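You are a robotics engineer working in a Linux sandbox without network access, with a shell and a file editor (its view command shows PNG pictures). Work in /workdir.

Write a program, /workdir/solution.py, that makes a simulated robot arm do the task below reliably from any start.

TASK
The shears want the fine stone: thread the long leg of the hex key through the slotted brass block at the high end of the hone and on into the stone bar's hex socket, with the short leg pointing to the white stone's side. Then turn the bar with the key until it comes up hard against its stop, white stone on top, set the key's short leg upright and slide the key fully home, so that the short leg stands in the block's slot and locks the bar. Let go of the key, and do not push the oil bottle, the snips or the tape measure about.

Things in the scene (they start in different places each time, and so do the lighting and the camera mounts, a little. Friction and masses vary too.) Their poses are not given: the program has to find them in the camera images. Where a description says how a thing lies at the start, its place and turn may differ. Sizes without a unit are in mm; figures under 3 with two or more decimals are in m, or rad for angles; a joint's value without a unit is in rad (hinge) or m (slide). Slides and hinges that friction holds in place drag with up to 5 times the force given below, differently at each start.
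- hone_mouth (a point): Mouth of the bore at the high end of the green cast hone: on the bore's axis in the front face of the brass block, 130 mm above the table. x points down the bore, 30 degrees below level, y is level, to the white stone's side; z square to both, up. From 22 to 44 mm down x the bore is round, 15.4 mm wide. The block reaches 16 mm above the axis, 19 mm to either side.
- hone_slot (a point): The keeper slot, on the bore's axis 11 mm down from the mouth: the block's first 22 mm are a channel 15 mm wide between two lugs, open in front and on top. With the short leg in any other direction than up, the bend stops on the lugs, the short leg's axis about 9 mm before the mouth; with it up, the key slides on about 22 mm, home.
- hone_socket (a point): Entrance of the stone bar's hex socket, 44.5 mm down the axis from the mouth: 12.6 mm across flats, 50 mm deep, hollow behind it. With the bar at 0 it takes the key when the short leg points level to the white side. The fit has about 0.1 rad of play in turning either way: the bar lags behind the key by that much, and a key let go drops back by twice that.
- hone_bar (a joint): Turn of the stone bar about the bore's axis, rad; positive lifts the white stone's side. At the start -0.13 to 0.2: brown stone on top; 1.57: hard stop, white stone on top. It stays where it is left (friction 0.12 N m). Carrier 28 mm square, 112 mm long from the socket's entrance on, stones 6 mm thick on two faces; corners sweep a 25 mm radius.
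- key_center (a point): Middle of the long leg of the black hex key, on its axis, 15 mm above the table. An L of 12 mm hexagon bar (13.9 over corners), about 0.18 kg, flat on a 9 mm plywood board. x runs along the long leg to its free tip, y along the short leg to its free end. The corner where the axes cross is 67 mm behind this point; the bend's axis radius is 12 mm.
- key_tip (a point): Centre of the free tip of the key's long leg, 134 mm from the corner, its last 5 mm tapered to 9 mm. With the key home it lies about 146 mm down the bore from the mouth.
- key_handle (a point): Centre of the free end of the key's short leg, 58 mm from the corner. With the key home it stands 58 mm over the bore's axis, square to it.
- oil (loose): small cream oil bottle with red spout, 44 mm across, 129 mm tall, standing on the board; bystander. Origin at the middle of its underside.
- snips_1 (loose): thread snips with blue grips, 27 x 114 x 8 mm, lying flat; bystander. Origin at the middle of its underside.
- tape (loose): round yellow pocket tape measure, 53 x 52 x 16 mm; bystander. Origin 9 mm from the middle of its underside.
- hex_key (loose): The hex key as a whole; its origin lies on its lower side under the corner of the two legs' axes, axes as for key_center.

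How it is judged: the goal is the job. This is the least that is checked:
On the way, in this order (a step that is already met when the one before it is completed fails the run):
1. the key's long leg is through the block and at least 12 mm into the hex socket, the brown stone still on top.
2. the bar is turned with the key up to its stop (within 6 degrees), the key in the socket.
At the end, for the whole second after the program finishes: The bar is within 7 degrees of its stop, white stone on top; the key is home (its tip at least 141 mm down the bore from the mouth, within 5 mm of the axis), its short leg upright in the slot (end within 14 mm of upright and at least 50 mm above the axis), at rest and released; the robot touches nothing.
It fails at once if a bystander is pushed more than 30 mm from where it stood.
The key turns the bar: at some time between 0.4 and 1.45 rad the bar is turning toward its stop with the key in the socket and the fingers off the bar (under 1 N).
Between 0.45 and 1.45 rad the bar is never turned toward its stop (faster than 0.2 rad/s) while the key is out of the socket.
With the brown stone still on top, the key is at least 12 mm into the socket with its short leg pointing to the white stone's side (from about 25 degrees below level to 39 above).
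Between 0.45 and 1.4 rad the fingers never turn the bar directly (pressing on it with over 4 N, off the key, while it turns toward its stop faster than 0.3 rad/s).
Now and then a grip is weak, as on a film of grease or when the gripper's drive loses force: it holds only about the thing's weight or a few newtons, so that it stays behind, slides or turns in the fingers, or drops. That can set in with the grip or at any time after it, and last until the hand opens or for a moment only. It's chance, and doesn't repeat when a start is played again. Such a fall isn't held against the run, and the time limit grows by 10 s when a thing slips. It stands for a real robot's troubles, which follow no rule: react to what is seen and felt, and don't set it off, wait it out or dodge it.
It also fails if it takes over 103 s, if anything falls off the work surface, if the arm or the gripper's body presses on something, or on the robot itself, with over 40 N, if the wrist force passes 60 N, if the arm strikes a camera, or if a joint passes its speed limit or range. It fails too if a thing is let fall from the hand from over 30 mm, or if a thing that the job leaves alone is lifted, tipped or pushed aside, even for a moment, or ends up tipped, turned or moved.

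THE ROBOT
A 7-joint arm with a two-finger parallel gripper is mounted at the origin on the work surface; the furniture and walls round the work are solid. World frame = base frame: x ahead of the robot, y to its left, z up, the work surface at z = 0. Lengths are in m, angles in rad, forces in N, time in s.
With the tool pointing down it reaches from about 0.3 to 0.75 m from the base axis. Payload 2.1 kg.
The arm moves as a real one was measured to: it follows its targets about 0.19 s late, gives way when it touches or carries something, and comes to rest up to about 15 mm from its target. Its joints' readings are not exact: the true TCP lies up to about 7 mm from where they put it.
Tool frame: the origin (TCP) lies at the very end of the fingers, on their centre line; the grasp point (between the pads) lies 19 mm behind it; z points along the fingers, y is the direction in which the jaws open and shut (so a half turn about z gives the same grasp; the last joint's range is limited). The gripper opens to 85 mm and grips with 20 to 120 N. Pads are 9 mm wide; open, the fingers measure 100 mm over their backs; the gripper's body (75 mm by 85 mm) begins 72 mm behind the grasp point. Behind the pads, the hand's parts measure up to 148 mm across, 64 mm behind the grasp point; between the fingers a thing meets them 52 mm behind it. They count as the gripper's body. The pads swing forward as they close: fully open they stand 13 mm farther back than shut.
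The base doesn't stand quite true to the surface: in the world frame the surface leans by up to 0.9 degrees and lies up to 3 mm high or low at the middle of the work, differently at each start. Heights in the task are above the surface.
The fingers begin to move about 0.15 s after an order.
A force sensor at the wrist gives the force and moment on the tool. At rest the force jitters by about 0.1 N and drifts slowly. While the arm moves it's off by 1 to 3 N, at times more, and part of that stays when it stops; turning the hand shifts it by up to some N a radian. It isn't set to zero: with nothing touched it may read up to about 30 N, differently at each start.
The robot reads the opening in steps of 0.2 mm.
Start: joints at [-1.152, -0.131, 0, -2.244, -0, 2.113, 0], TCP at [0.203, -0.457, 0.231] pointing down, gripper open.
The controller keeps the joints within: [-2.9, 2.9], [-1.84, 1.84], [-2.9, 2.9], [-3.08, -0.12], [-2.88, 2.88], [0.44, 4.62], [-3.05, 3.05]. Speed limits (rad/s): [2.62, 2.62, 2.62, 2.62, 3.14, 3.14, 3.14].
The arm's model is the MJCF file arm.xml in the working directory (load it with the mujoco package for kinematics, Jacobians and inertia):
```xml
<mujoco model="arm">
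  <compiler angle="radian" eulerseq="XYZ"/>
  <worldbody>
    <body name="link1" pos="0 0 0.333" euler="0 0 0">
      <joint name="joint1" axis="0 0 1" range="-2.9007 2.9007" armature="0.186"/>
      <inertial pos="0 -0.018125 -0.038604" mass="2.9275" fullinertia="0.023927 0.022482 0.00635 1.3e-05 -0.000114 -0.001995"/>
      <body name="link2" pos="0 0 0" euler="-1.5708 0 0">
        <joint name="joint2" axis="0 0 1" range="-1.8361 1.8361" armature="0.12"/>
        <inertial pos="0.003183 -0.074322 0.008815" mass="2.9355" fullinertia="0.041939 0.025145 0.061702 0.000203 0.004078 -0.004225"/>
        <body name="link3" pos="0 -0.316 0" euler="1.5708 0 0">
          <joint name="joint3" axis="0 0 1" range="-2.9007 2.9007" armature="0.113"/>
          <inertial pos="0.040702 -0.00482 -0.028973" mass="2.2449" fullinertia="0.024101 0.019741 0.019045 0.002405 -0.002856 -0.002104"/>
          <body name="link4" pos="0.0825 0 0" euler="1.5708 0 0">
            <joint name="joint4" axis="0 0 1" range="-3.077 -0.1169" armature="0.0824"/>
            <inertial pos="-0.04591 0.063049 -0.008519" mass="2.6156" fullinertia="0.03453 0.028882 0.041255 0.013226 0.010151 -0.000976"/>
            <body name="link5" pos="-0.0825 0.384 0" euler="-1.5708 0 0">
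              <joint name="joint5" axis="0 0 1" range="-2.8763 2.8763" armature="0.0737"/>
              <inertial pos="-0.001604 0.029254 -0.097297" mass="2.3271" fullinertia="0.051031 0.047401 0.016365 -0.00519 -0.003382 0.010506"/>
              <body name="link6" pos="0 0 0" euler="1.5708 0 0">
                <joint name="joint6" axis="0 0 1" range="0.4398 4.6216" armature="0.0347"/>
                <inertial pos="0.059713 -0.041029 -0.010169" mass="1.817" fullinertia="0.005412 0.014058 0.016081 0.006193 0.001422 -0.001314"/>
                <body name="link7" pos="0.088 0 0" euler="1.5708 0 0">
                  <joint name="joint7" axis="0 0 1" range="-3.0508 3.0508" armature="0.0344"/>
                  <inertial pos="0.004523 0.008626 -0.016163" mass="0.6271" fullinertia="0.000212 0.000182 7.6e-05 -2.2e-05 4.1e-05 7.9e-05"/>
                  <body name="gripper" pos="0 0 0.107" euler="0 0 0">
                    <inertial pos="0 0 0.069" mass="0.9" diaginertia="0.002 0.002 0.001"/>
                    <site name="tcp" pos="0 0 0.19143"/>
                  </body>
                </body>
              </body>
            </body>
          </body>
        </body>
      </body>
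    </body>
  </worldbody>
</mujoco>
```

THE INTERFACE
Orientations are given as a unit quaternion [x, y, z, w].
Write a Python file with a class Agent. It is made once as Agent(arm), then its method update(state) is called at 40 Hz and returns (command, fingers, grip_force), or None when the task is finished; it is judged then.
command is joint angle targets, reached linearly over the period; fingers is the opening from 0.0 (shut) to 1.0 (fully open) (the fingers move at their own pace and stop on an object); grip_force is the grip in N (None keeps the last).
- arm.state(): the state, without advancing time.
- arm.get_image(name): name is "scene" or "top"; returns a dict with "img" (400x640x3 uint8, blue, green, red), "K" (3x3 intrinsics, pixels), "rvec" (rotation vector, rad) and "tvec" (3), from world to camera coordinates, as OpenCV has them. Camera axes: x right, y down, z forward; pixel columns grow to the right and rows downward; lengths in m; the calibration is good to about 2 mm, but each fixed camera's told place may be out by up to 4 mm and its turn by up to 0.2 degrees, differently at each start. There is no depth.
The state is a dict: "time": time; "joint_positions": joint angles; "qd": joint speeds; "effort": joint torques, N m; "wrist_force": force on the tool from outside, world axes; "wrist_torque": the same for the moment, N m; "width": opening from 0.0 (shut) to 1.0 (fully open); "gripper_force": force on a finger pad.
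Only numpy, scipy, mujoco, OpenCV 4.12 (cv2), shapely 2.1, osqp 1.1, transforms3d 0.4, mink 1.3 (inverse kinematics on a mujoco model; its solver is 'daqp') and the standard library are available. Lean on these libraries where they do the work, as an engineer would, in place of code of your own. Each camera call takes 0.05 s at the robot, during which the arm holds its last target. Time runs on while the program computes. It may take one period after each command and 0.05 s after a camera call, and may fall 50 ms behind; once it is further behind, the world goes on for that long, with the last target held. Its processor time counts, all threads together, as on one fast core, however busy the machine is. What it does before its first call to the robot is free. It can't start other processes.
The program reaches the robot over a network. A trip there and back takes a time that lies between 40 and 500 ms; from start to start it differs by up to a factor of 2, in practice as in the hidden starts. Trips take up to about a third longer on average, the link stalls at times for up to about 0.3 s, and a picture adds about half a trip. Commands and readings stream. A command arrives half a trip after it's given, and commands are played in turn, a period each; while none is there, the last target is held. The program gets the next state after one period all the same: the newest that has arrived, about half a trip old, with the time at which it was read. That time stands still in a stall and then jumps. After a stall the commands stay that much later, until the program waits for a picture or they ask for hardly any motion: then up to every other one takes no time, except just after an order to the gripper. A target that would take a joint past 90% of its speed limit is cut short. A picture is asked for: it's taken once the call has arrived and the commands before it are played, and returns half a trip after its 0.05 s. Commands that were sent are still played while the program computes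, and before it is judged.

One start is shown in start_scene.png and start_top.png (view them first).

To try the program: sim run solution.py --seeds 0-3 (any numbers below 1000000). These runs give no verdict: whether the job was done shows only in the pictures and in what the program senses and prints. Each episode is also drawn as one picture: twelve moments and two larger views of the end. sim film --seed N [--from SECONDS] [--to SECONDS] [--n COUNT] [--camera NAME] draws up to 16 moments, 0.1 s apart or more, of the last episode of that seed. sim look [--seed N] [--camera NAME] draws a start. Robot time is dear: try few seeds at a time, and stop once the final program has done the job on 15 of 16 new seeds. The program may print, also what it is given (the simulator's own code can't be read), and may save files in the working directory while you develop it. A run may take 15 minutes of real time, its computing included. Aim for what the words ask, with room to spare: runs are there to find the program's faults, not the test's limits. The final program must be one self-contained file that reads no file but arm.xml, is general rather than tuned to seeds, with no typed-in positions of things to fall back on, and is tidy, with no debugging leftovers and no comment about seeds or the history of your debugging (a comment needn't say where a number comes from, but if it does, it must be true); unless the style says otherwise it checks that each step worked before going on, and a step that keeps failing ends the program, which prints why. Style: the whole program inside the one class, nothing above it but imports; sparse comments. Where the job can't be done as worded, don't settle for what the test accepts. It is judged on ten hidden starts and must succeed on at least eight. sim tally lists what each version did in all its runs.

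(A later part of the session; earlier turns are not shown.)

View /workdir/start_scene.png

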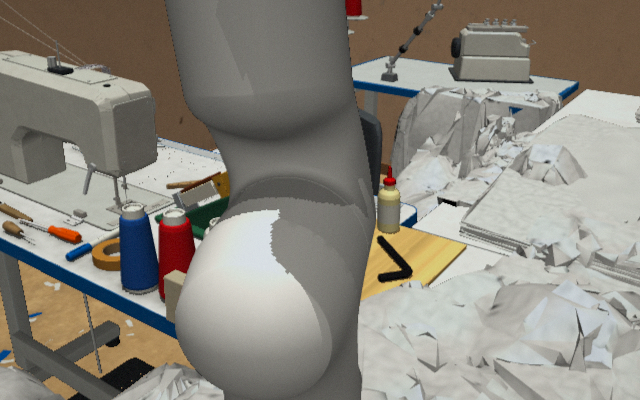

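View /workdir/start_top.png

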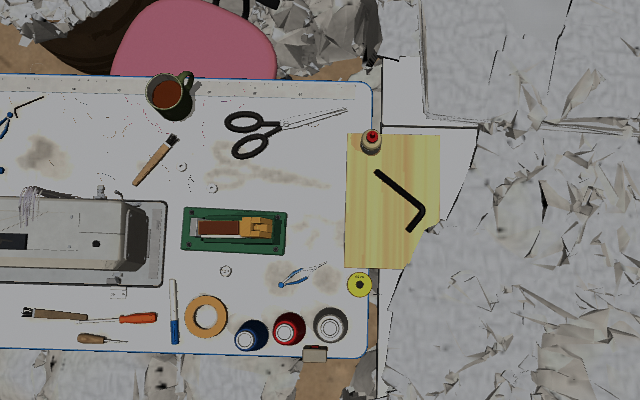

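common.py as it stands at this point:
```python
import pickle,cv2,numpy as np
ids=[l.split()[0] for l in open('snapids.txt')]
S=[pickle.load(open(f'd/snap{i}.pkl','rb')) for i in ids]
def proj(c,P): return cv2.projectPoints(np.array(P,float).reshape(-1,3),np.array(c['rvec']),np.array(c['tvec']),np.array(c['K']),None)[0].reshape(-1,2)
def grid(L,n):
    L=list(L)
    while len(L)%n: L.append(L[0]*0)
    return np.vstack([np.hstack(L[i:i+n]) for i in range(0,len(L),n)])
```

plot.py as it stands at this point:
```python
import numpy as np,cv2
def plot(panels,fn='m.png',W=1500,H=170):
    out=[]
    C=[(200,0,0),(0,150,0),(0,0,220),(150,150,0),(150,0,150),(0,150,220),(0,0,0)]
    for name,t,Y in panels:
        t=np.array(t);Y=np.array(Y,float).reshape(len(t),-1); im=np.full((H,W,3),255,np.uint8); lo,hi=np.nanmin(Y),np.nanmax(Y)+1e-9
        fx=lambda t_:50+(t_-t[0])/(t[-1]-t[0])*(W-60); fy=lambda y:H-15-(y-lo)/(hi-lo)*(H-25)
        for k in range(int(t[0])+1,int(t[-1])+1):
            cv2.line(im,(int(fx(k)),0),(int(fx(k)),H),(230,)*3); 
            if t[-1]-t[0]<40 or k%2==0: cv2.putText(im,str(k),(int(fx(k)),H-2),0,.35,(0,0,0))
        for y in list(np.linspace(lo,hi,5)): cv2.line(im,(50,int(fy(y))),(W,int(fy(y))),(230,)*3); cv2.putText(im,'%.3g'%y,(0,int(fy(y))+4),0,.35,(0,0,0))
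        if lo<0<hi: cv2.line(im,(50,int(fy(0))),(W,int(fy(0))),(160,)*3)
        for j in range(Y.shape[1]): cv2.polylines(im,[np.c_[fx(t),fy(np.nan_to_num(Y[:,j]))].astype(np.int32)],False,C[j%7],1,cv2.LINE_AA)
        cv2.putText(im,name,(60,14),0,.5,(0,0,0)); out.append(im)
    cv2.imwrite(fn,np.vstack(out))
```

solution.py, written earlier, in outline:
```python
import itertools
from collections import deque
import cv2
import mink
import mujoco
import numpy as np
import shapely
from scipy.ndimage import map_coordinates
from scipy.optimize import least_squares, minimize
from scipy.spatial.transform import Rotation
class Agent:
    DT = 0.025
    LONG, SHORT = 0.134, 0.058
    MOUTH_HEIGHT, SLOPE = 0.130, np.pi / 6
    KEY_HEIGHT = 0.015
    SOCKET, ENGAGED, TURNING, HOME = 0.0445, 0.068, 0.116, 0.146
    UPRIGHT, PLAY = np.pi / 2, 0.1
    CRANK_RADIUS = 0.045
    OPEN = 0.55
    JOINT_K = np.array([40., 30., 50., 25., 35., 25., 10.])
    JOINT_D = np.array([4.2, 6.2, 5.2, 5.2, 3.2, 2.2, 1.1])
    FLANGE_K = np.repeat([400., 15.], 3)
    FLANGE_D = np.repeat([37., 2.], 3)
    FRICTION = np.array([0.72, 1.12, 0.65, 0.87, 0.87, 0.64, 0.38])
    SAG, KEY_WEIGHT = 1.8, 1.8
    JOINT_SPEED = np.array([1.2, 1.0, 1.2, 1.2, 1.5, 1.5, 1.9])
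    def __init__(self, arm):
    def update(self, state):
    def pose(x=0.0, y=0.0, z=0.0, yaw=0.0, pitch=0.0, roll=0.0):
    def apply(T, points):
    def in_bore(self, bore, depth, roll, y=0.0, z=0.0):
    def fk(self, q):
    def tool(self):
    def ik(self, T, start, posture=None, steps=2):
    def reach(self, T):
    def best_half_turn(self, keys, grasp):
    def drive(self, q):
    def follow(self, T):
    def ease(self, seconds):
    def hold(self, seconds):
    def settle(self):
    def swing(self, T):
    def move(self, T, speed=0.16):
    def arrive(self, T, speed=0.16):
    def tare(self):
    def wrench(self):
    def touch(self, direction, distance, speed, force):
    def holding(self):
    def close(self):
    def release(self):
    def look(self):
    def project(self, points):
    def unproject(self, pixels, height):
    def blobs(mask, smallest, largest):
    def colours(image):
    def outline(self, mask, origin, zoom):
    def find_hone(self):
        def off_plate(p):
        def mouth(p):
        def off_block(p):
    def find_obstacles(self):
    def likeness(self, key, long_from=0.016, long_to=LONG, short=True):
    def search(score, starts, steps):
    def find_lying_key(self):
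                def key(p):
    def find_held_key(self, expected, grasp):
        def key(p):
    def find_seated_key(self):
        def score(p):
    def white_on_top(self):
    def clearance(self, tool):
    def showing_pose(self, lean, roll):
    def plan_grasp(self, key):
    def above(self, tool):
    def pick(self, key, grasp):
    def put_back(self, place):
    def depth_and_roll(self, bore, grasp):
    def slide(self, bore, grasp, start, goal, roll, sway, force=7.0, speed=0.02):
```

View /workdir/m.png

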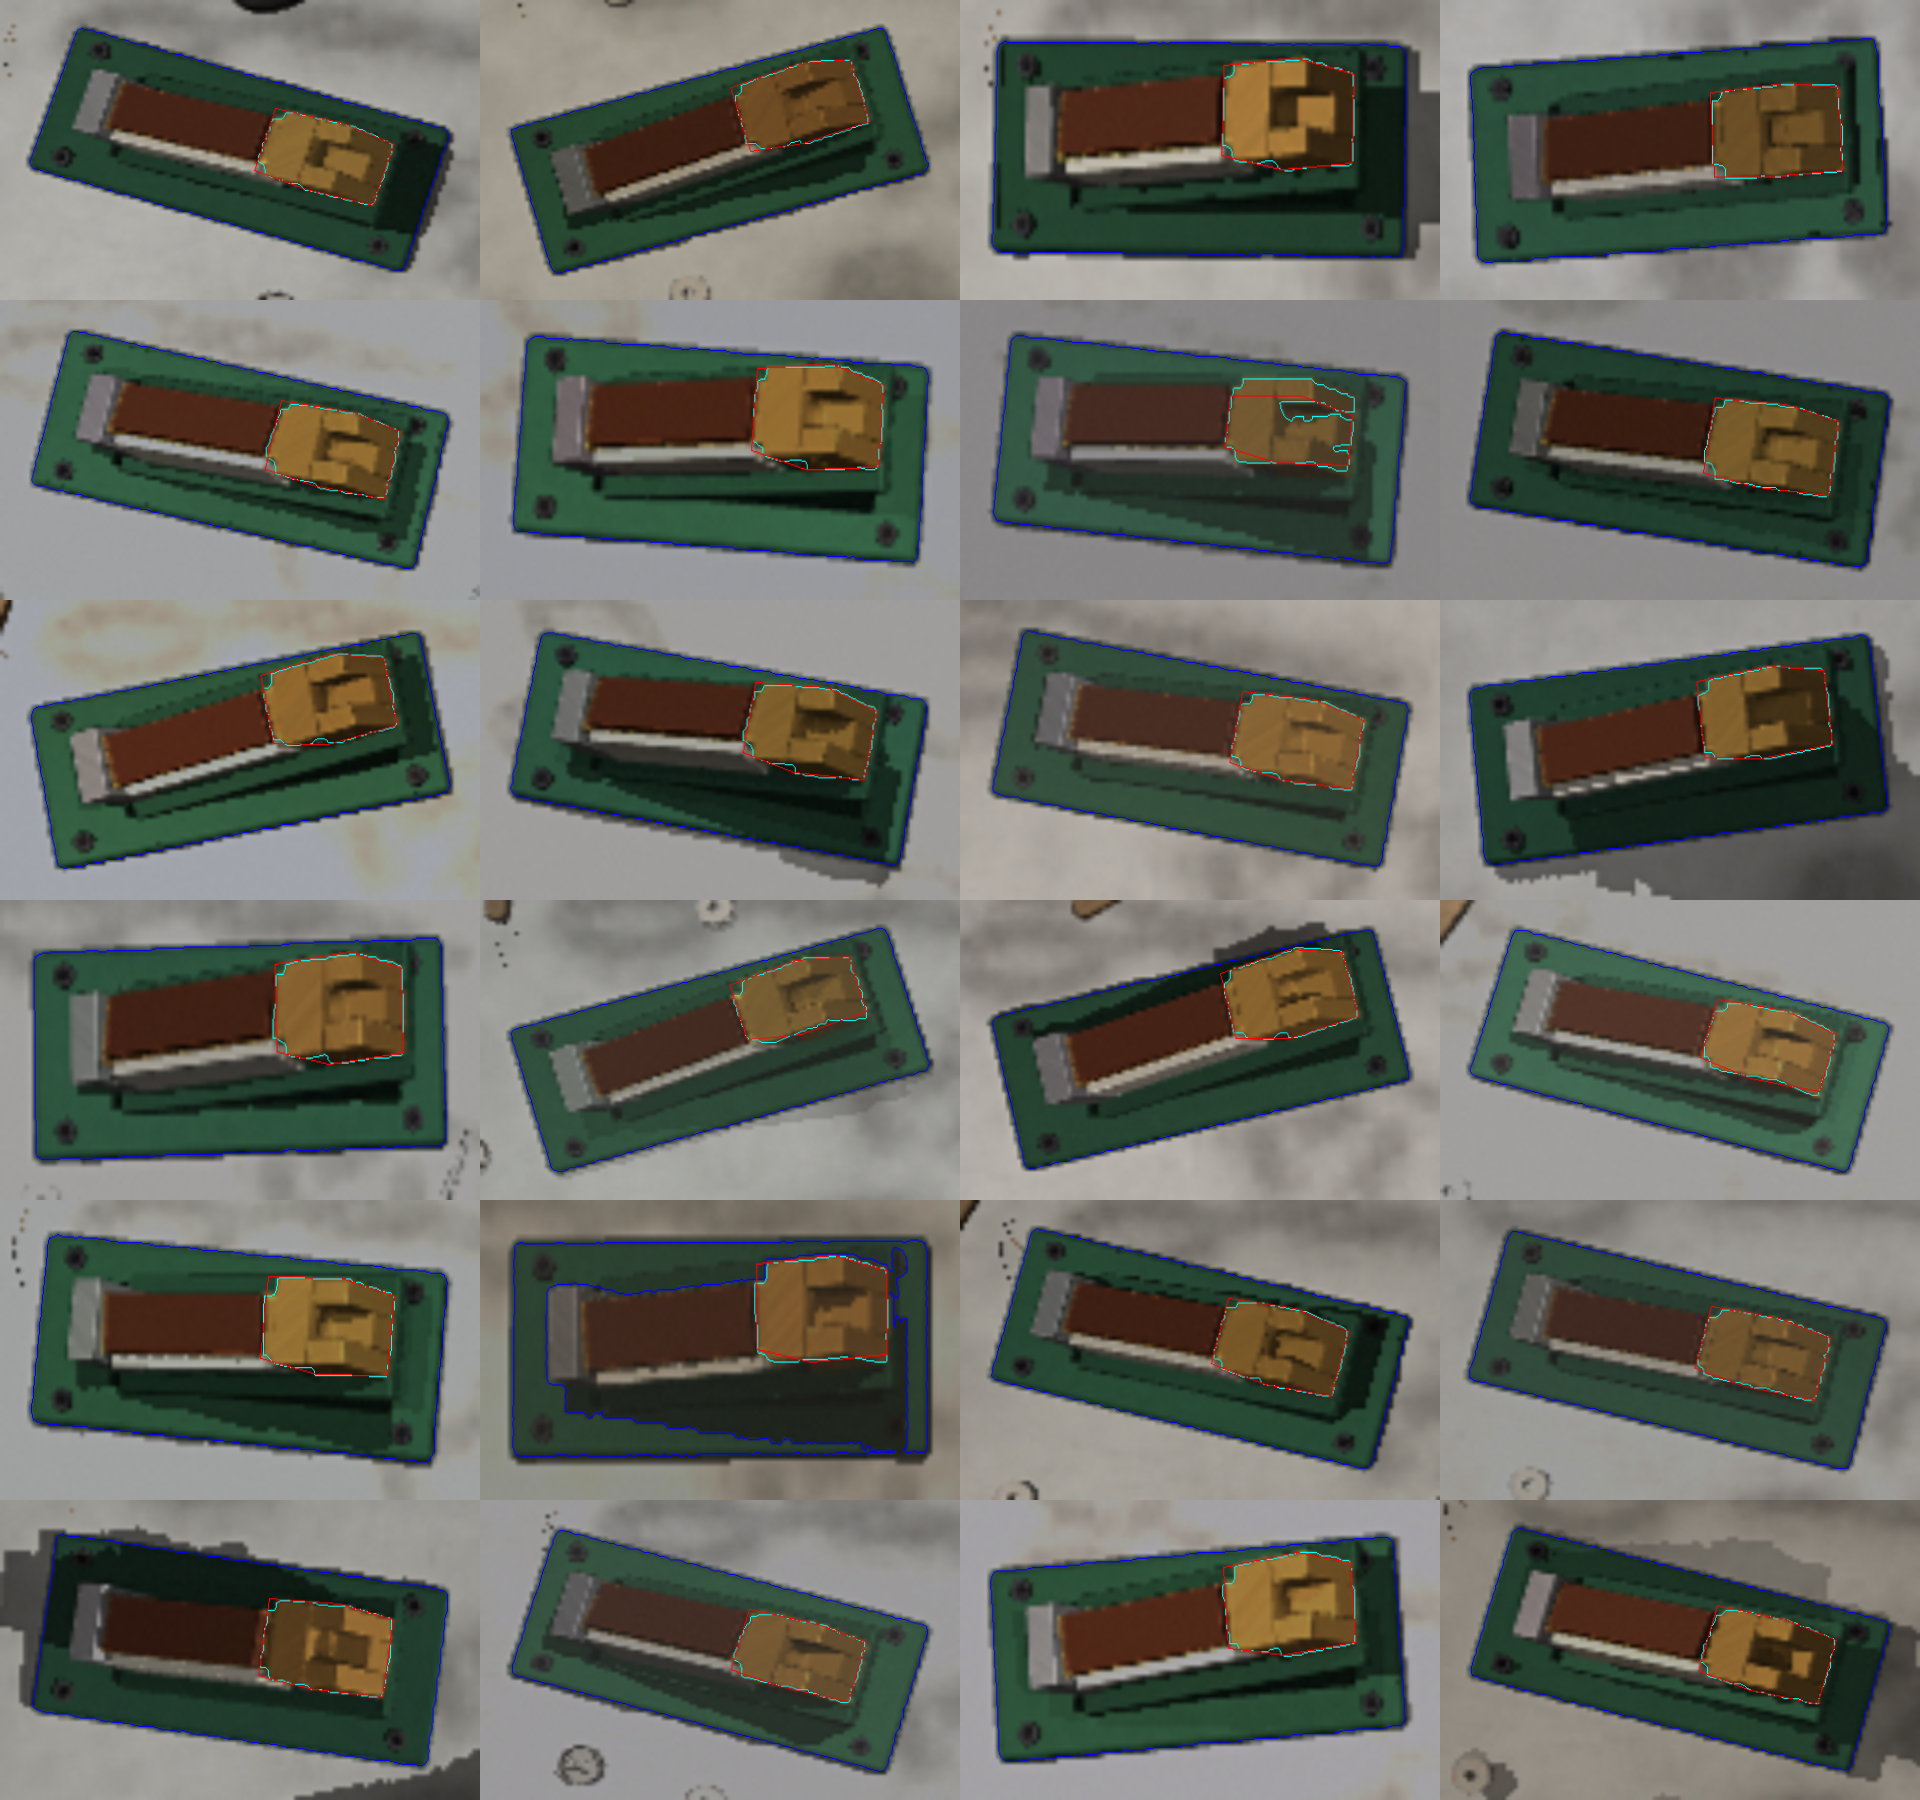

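```bash
cd /workdir; python -c "
from common import *
from solution import Agent
o=[]
for k in (20,11,17,23):
    class A:
        def state(_): return {'time':0}
        def get_image(_,n): return S[k][0]
    a=Agent(A());a.look();o+=[cv2.resize(np.hstack([S[k][0]['img'][90:320,160:480],np.dstack([np.clip(a.dark*255,0,255).astype(np.uint8)]*3)[90:320,160:480]]),None,fx=1.4,fy=1.4)]
cv2.imwrite('m2.png',grid(o,2))"
cat > go.sh <<'E'
cat solution.py devtail.py $2 > dev.py; sim run dev.py --seeds $1 | tee -a runs.log
E
sh go.sh 1
```

View /workdir/m2.png

```text
seed 1: ran (68.72 s, 2.35 s of it while the program computed)
  peaks (forces smoothed over 0.04 s; joint_speed as a share of its limit): {'wrist_N': 6.59, 'joint_speed': 0.46}
  printed:
    0.1 find_hone [0.481  0.4621 0.13  ]
    0.1 search (array([0.5784, 0.2082, 1.4627]), np.float64(0.85))
    0.1 plan_grasp (array([ 0.044, -0.   , -0.005]), np.float64(0.35))
    no firm grip on the long leg
    10.7 search (array([0.1399, 1.9718]), np.float64(0.19))
    10.7 search (array([0.572 , 0.2091, 1.4721]), np.float64(0.83))
    10.7 plan_grasp (array([ 0.044, -0.   , -0.005]), np.float64(0.35))
    no firm grip on the long leg
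    20.0 search (array([0.1399, 1.9713]), np.float64(0.19))
    20.0 search (array([0.5657, 0.2095, 1.4782]), np.float64(0.82))
    20.0 plan_grasp (array([ 0.044, -0.   , -0.005]), np.float64(0.35))
    no firm grip on the long leg
    28.6 search (array([0.1399, 1.9709]), np.float64(0.19))
    28.6 search (array([ 0.4749, -0.2739,  3.2299]), np.float64(0.49))
    28.6 search (array([0.5596, 0.2103, 1.4868]), np.float64(0.82))
    28.6 plan_grasp (array([ 0.044, -0.   , -0.005]), np.float64(0.35))
    no firm grip on the long leg
    38.0 search (array([0.14  , 1.9718]), np.float64(0.19))
    38.0 search (array([ 0.4502, -0.2698,  0.0931]), np.float64(0.45))
    38.0 search (array([ 0.4664, -0.2683,  3.2387]), np.float64(0.49))
    38.0 search (array([0.5535, 0.2113, 1.4957]), np.float64(0.83))
    38.0 plan_grasp (array([ 0.044, -0.   , -0.005]), np.float64(0.35))
    the key is not where it should be in the hand
    48.4 search (array([0.1399, 1.9725]), np.float64(0.19))
    48.4 search (array([ 0.4999, -0.1711,  0.2151]), np.float64(0.44))
    48.4 search (array([0.5406, 0.2071, 1.5002]), np.float64(0.83))
    48.4 plan_grasp (array([ 0.044, -0.   , -0.005]), np.float64(0.35))
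    no firm grip on the long leg
    57.7 search (array([0.1399, 1.9713]), np.float64(0.18))
    57.7 search (array([ 0.4486, -0.2589,  3.2422]), np.float64(0.48))
    57.7 search (array([0.5346, 0.2074, 1.5093]), np.float64(0.83))
    57.7 plan_grasp (array([ 0.044, -0.   , -0.005]), np.float64(0.35))
    no firm grip on the long leg
    67.0 search (array([0.1406, 1.9749]), np.float64(0.19))
    giving up: too many failed tries
    log 3377548 shift [ 0.      0.     -0.0002] lag 0.24
seed 1 drawn, picture: /workdir/pics/film_28_1.png
1 run
```

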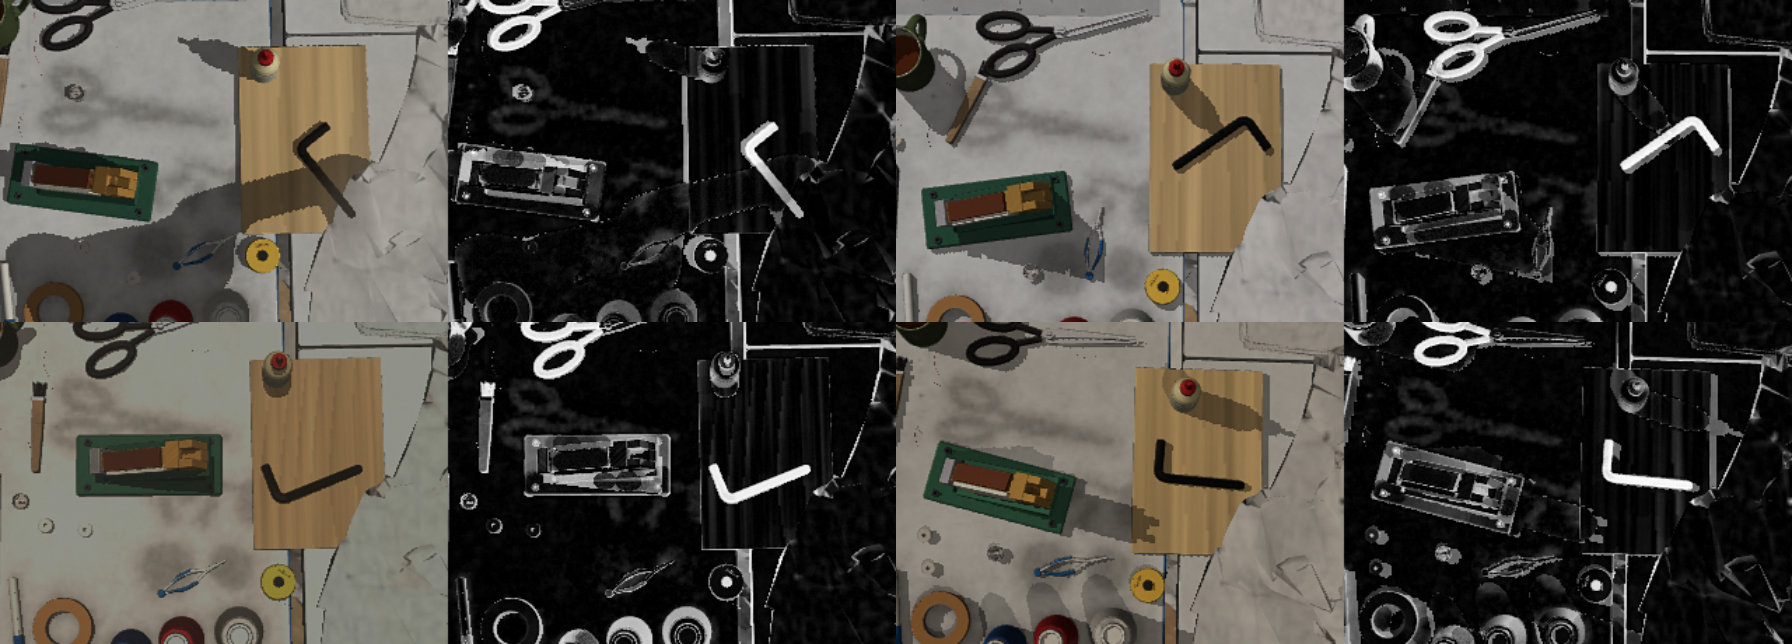

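```bash
cd /workdir; cat > an.py <<'E'
import sys,pickle,numpy as np,cv2
from plot import plot
from solution import Agent
from common import ids,grid
from scipy.spatial.transform import Rotation as Ro
a=Agent(None);i=sys.argv[1];i=ids[int(i)] if len(i)<4 else i
L,V,E=pickle.load(open(f'd/run{i}.pkl','rb'));t0,t1=(map(float,sys.argv[2:4]) if len(sys.argv)>2 else(0,200))
L=[l for l in L if t0<=l['st']['time']<=t1];g=lambda n:np.array([l['st'][n] for l in L]);t=g('time')
p=None;s=''
for l in L:
    if l['n']!=p: p=l['n'];s+='%.1f %s | '%(l['st']['time'],p.replace('/hold','').replace('load/','').replace('crank/','c/'))
print(s)
B=L[-1]['bore'];Bi=np.linalg.inv(B)
Tm=np.array([a.fk(q) for q in g('joint_positions')]);Tr=np.array([a.fk(l['q']) for l in L]);W=np.array([l['w'] for l in L])
D=int(sys.argv[4]) if len(sys.argv)>4 else 7;Td=np.r_[Tr[:1].repeat(D,0),Tr[:-D]]
R=B[:3,:3];pm=(Bi@Tm)[:,:3,3]
tq=-(W[:,3:]+np.cross(Tm[:,:3,3]-B[:3,3],W[:,:3]))@R[:,0]
plot([('tcp in bore',t,np.clip(pm*1e3,-100,100)),('z',t,Tm[:,2,3]),('pos err (bore)',t,np.clip((Tm-Td)[:,:3,3]@R*1e3,-20,20)),('rot err',t,np.clip(Ro.from_matrix(Tm[:,:3,:3]@Td[:,:3,:3].transpose(0,2,1)).as_rotvec()@R,-.1,.1)),('F bore',t,W[:,:3]@R),('T axis,Tx',t,np.clip(np.c_[tq,-W[:,3:]@R[:,0]],-2,2)),('roll',t,np.arctan2((Bi@Tm)[:,2,0],(Bi@Tm)[:,1,0])%np.pi),('width mm',t,np.clip(g('width')*85,0,25)),('grip',t,g('gripper_force'))],H=160)
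cv2.imwrite('m2.png',grid([cv2.resize(v['img'][110:310,170:470],None,fx=2.6,fy=2.6) for v,s in V if t0<=s['time']<=t1] or [V[0][0]['img']],2))
E
python an.py 1 3 46
```

View /workdir/m.png

View /workdir/m2.png

```text
3.0 pick/arrive/move | 3.9 pick/arrive/settle | 4.1 pick/touch | 5.2 pick/move | 5.5 pick/close | 6.0 pick/close | 6.8 pick/close | 7.0 pick/release | 7.5 pick/move | 9.0 stand_clear/move | 9.5 stand_clear/swing | 10.3 hold | 10.4 pick/swing | 11.8 pick/arrive/move | 13.2 pick/arrive/settle | 13.5 pick/touch | 14.5 pick/move | 14.8 pick/close | 15.4 pick/close | 16.1 pick/close | 16.4 pick/release | 16.9 pick/move | 18.4 stand_clear/move | 18.8 stand_clear/swing | 19.7 hold | 19.8 pick/swing | 21.2 pick/arrive/move | 22.6 pick/arrive/settle | 22.8 pick/touch | 23.8 pick/move | 24.1 pick/close | 24.9 pick/release | 25.4 pick/move | 26.8 stand_clear/move | 27.4 stand_clear/swing | 28.2 hold | 28.3 pick/swing | 29.8 pick/arrive/move | 31.2 pick/arrive/settle | 31.5 pick/touch | 32.5 pick/move | 32.8 pick/close | 33.4 pick/close | 34.1 pick/close | 34.4 pick/release | 34.9 pick/move | 36.4 stand_clear/move | 36.8 stand_clear/swing | 37.7 hold | 37.8 pick/swing | 39.2 pick/arrive/move | 40.7 pick/arrive/settle | 40.9 pick/touch | 41.9 pick/move | 42.2 pick/close | 42.8 pick/close | 43.0 pick/close | 43.3 pick/move | 44.8 thread/swing | 45.6 thread/settle | 45.8 release |
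```

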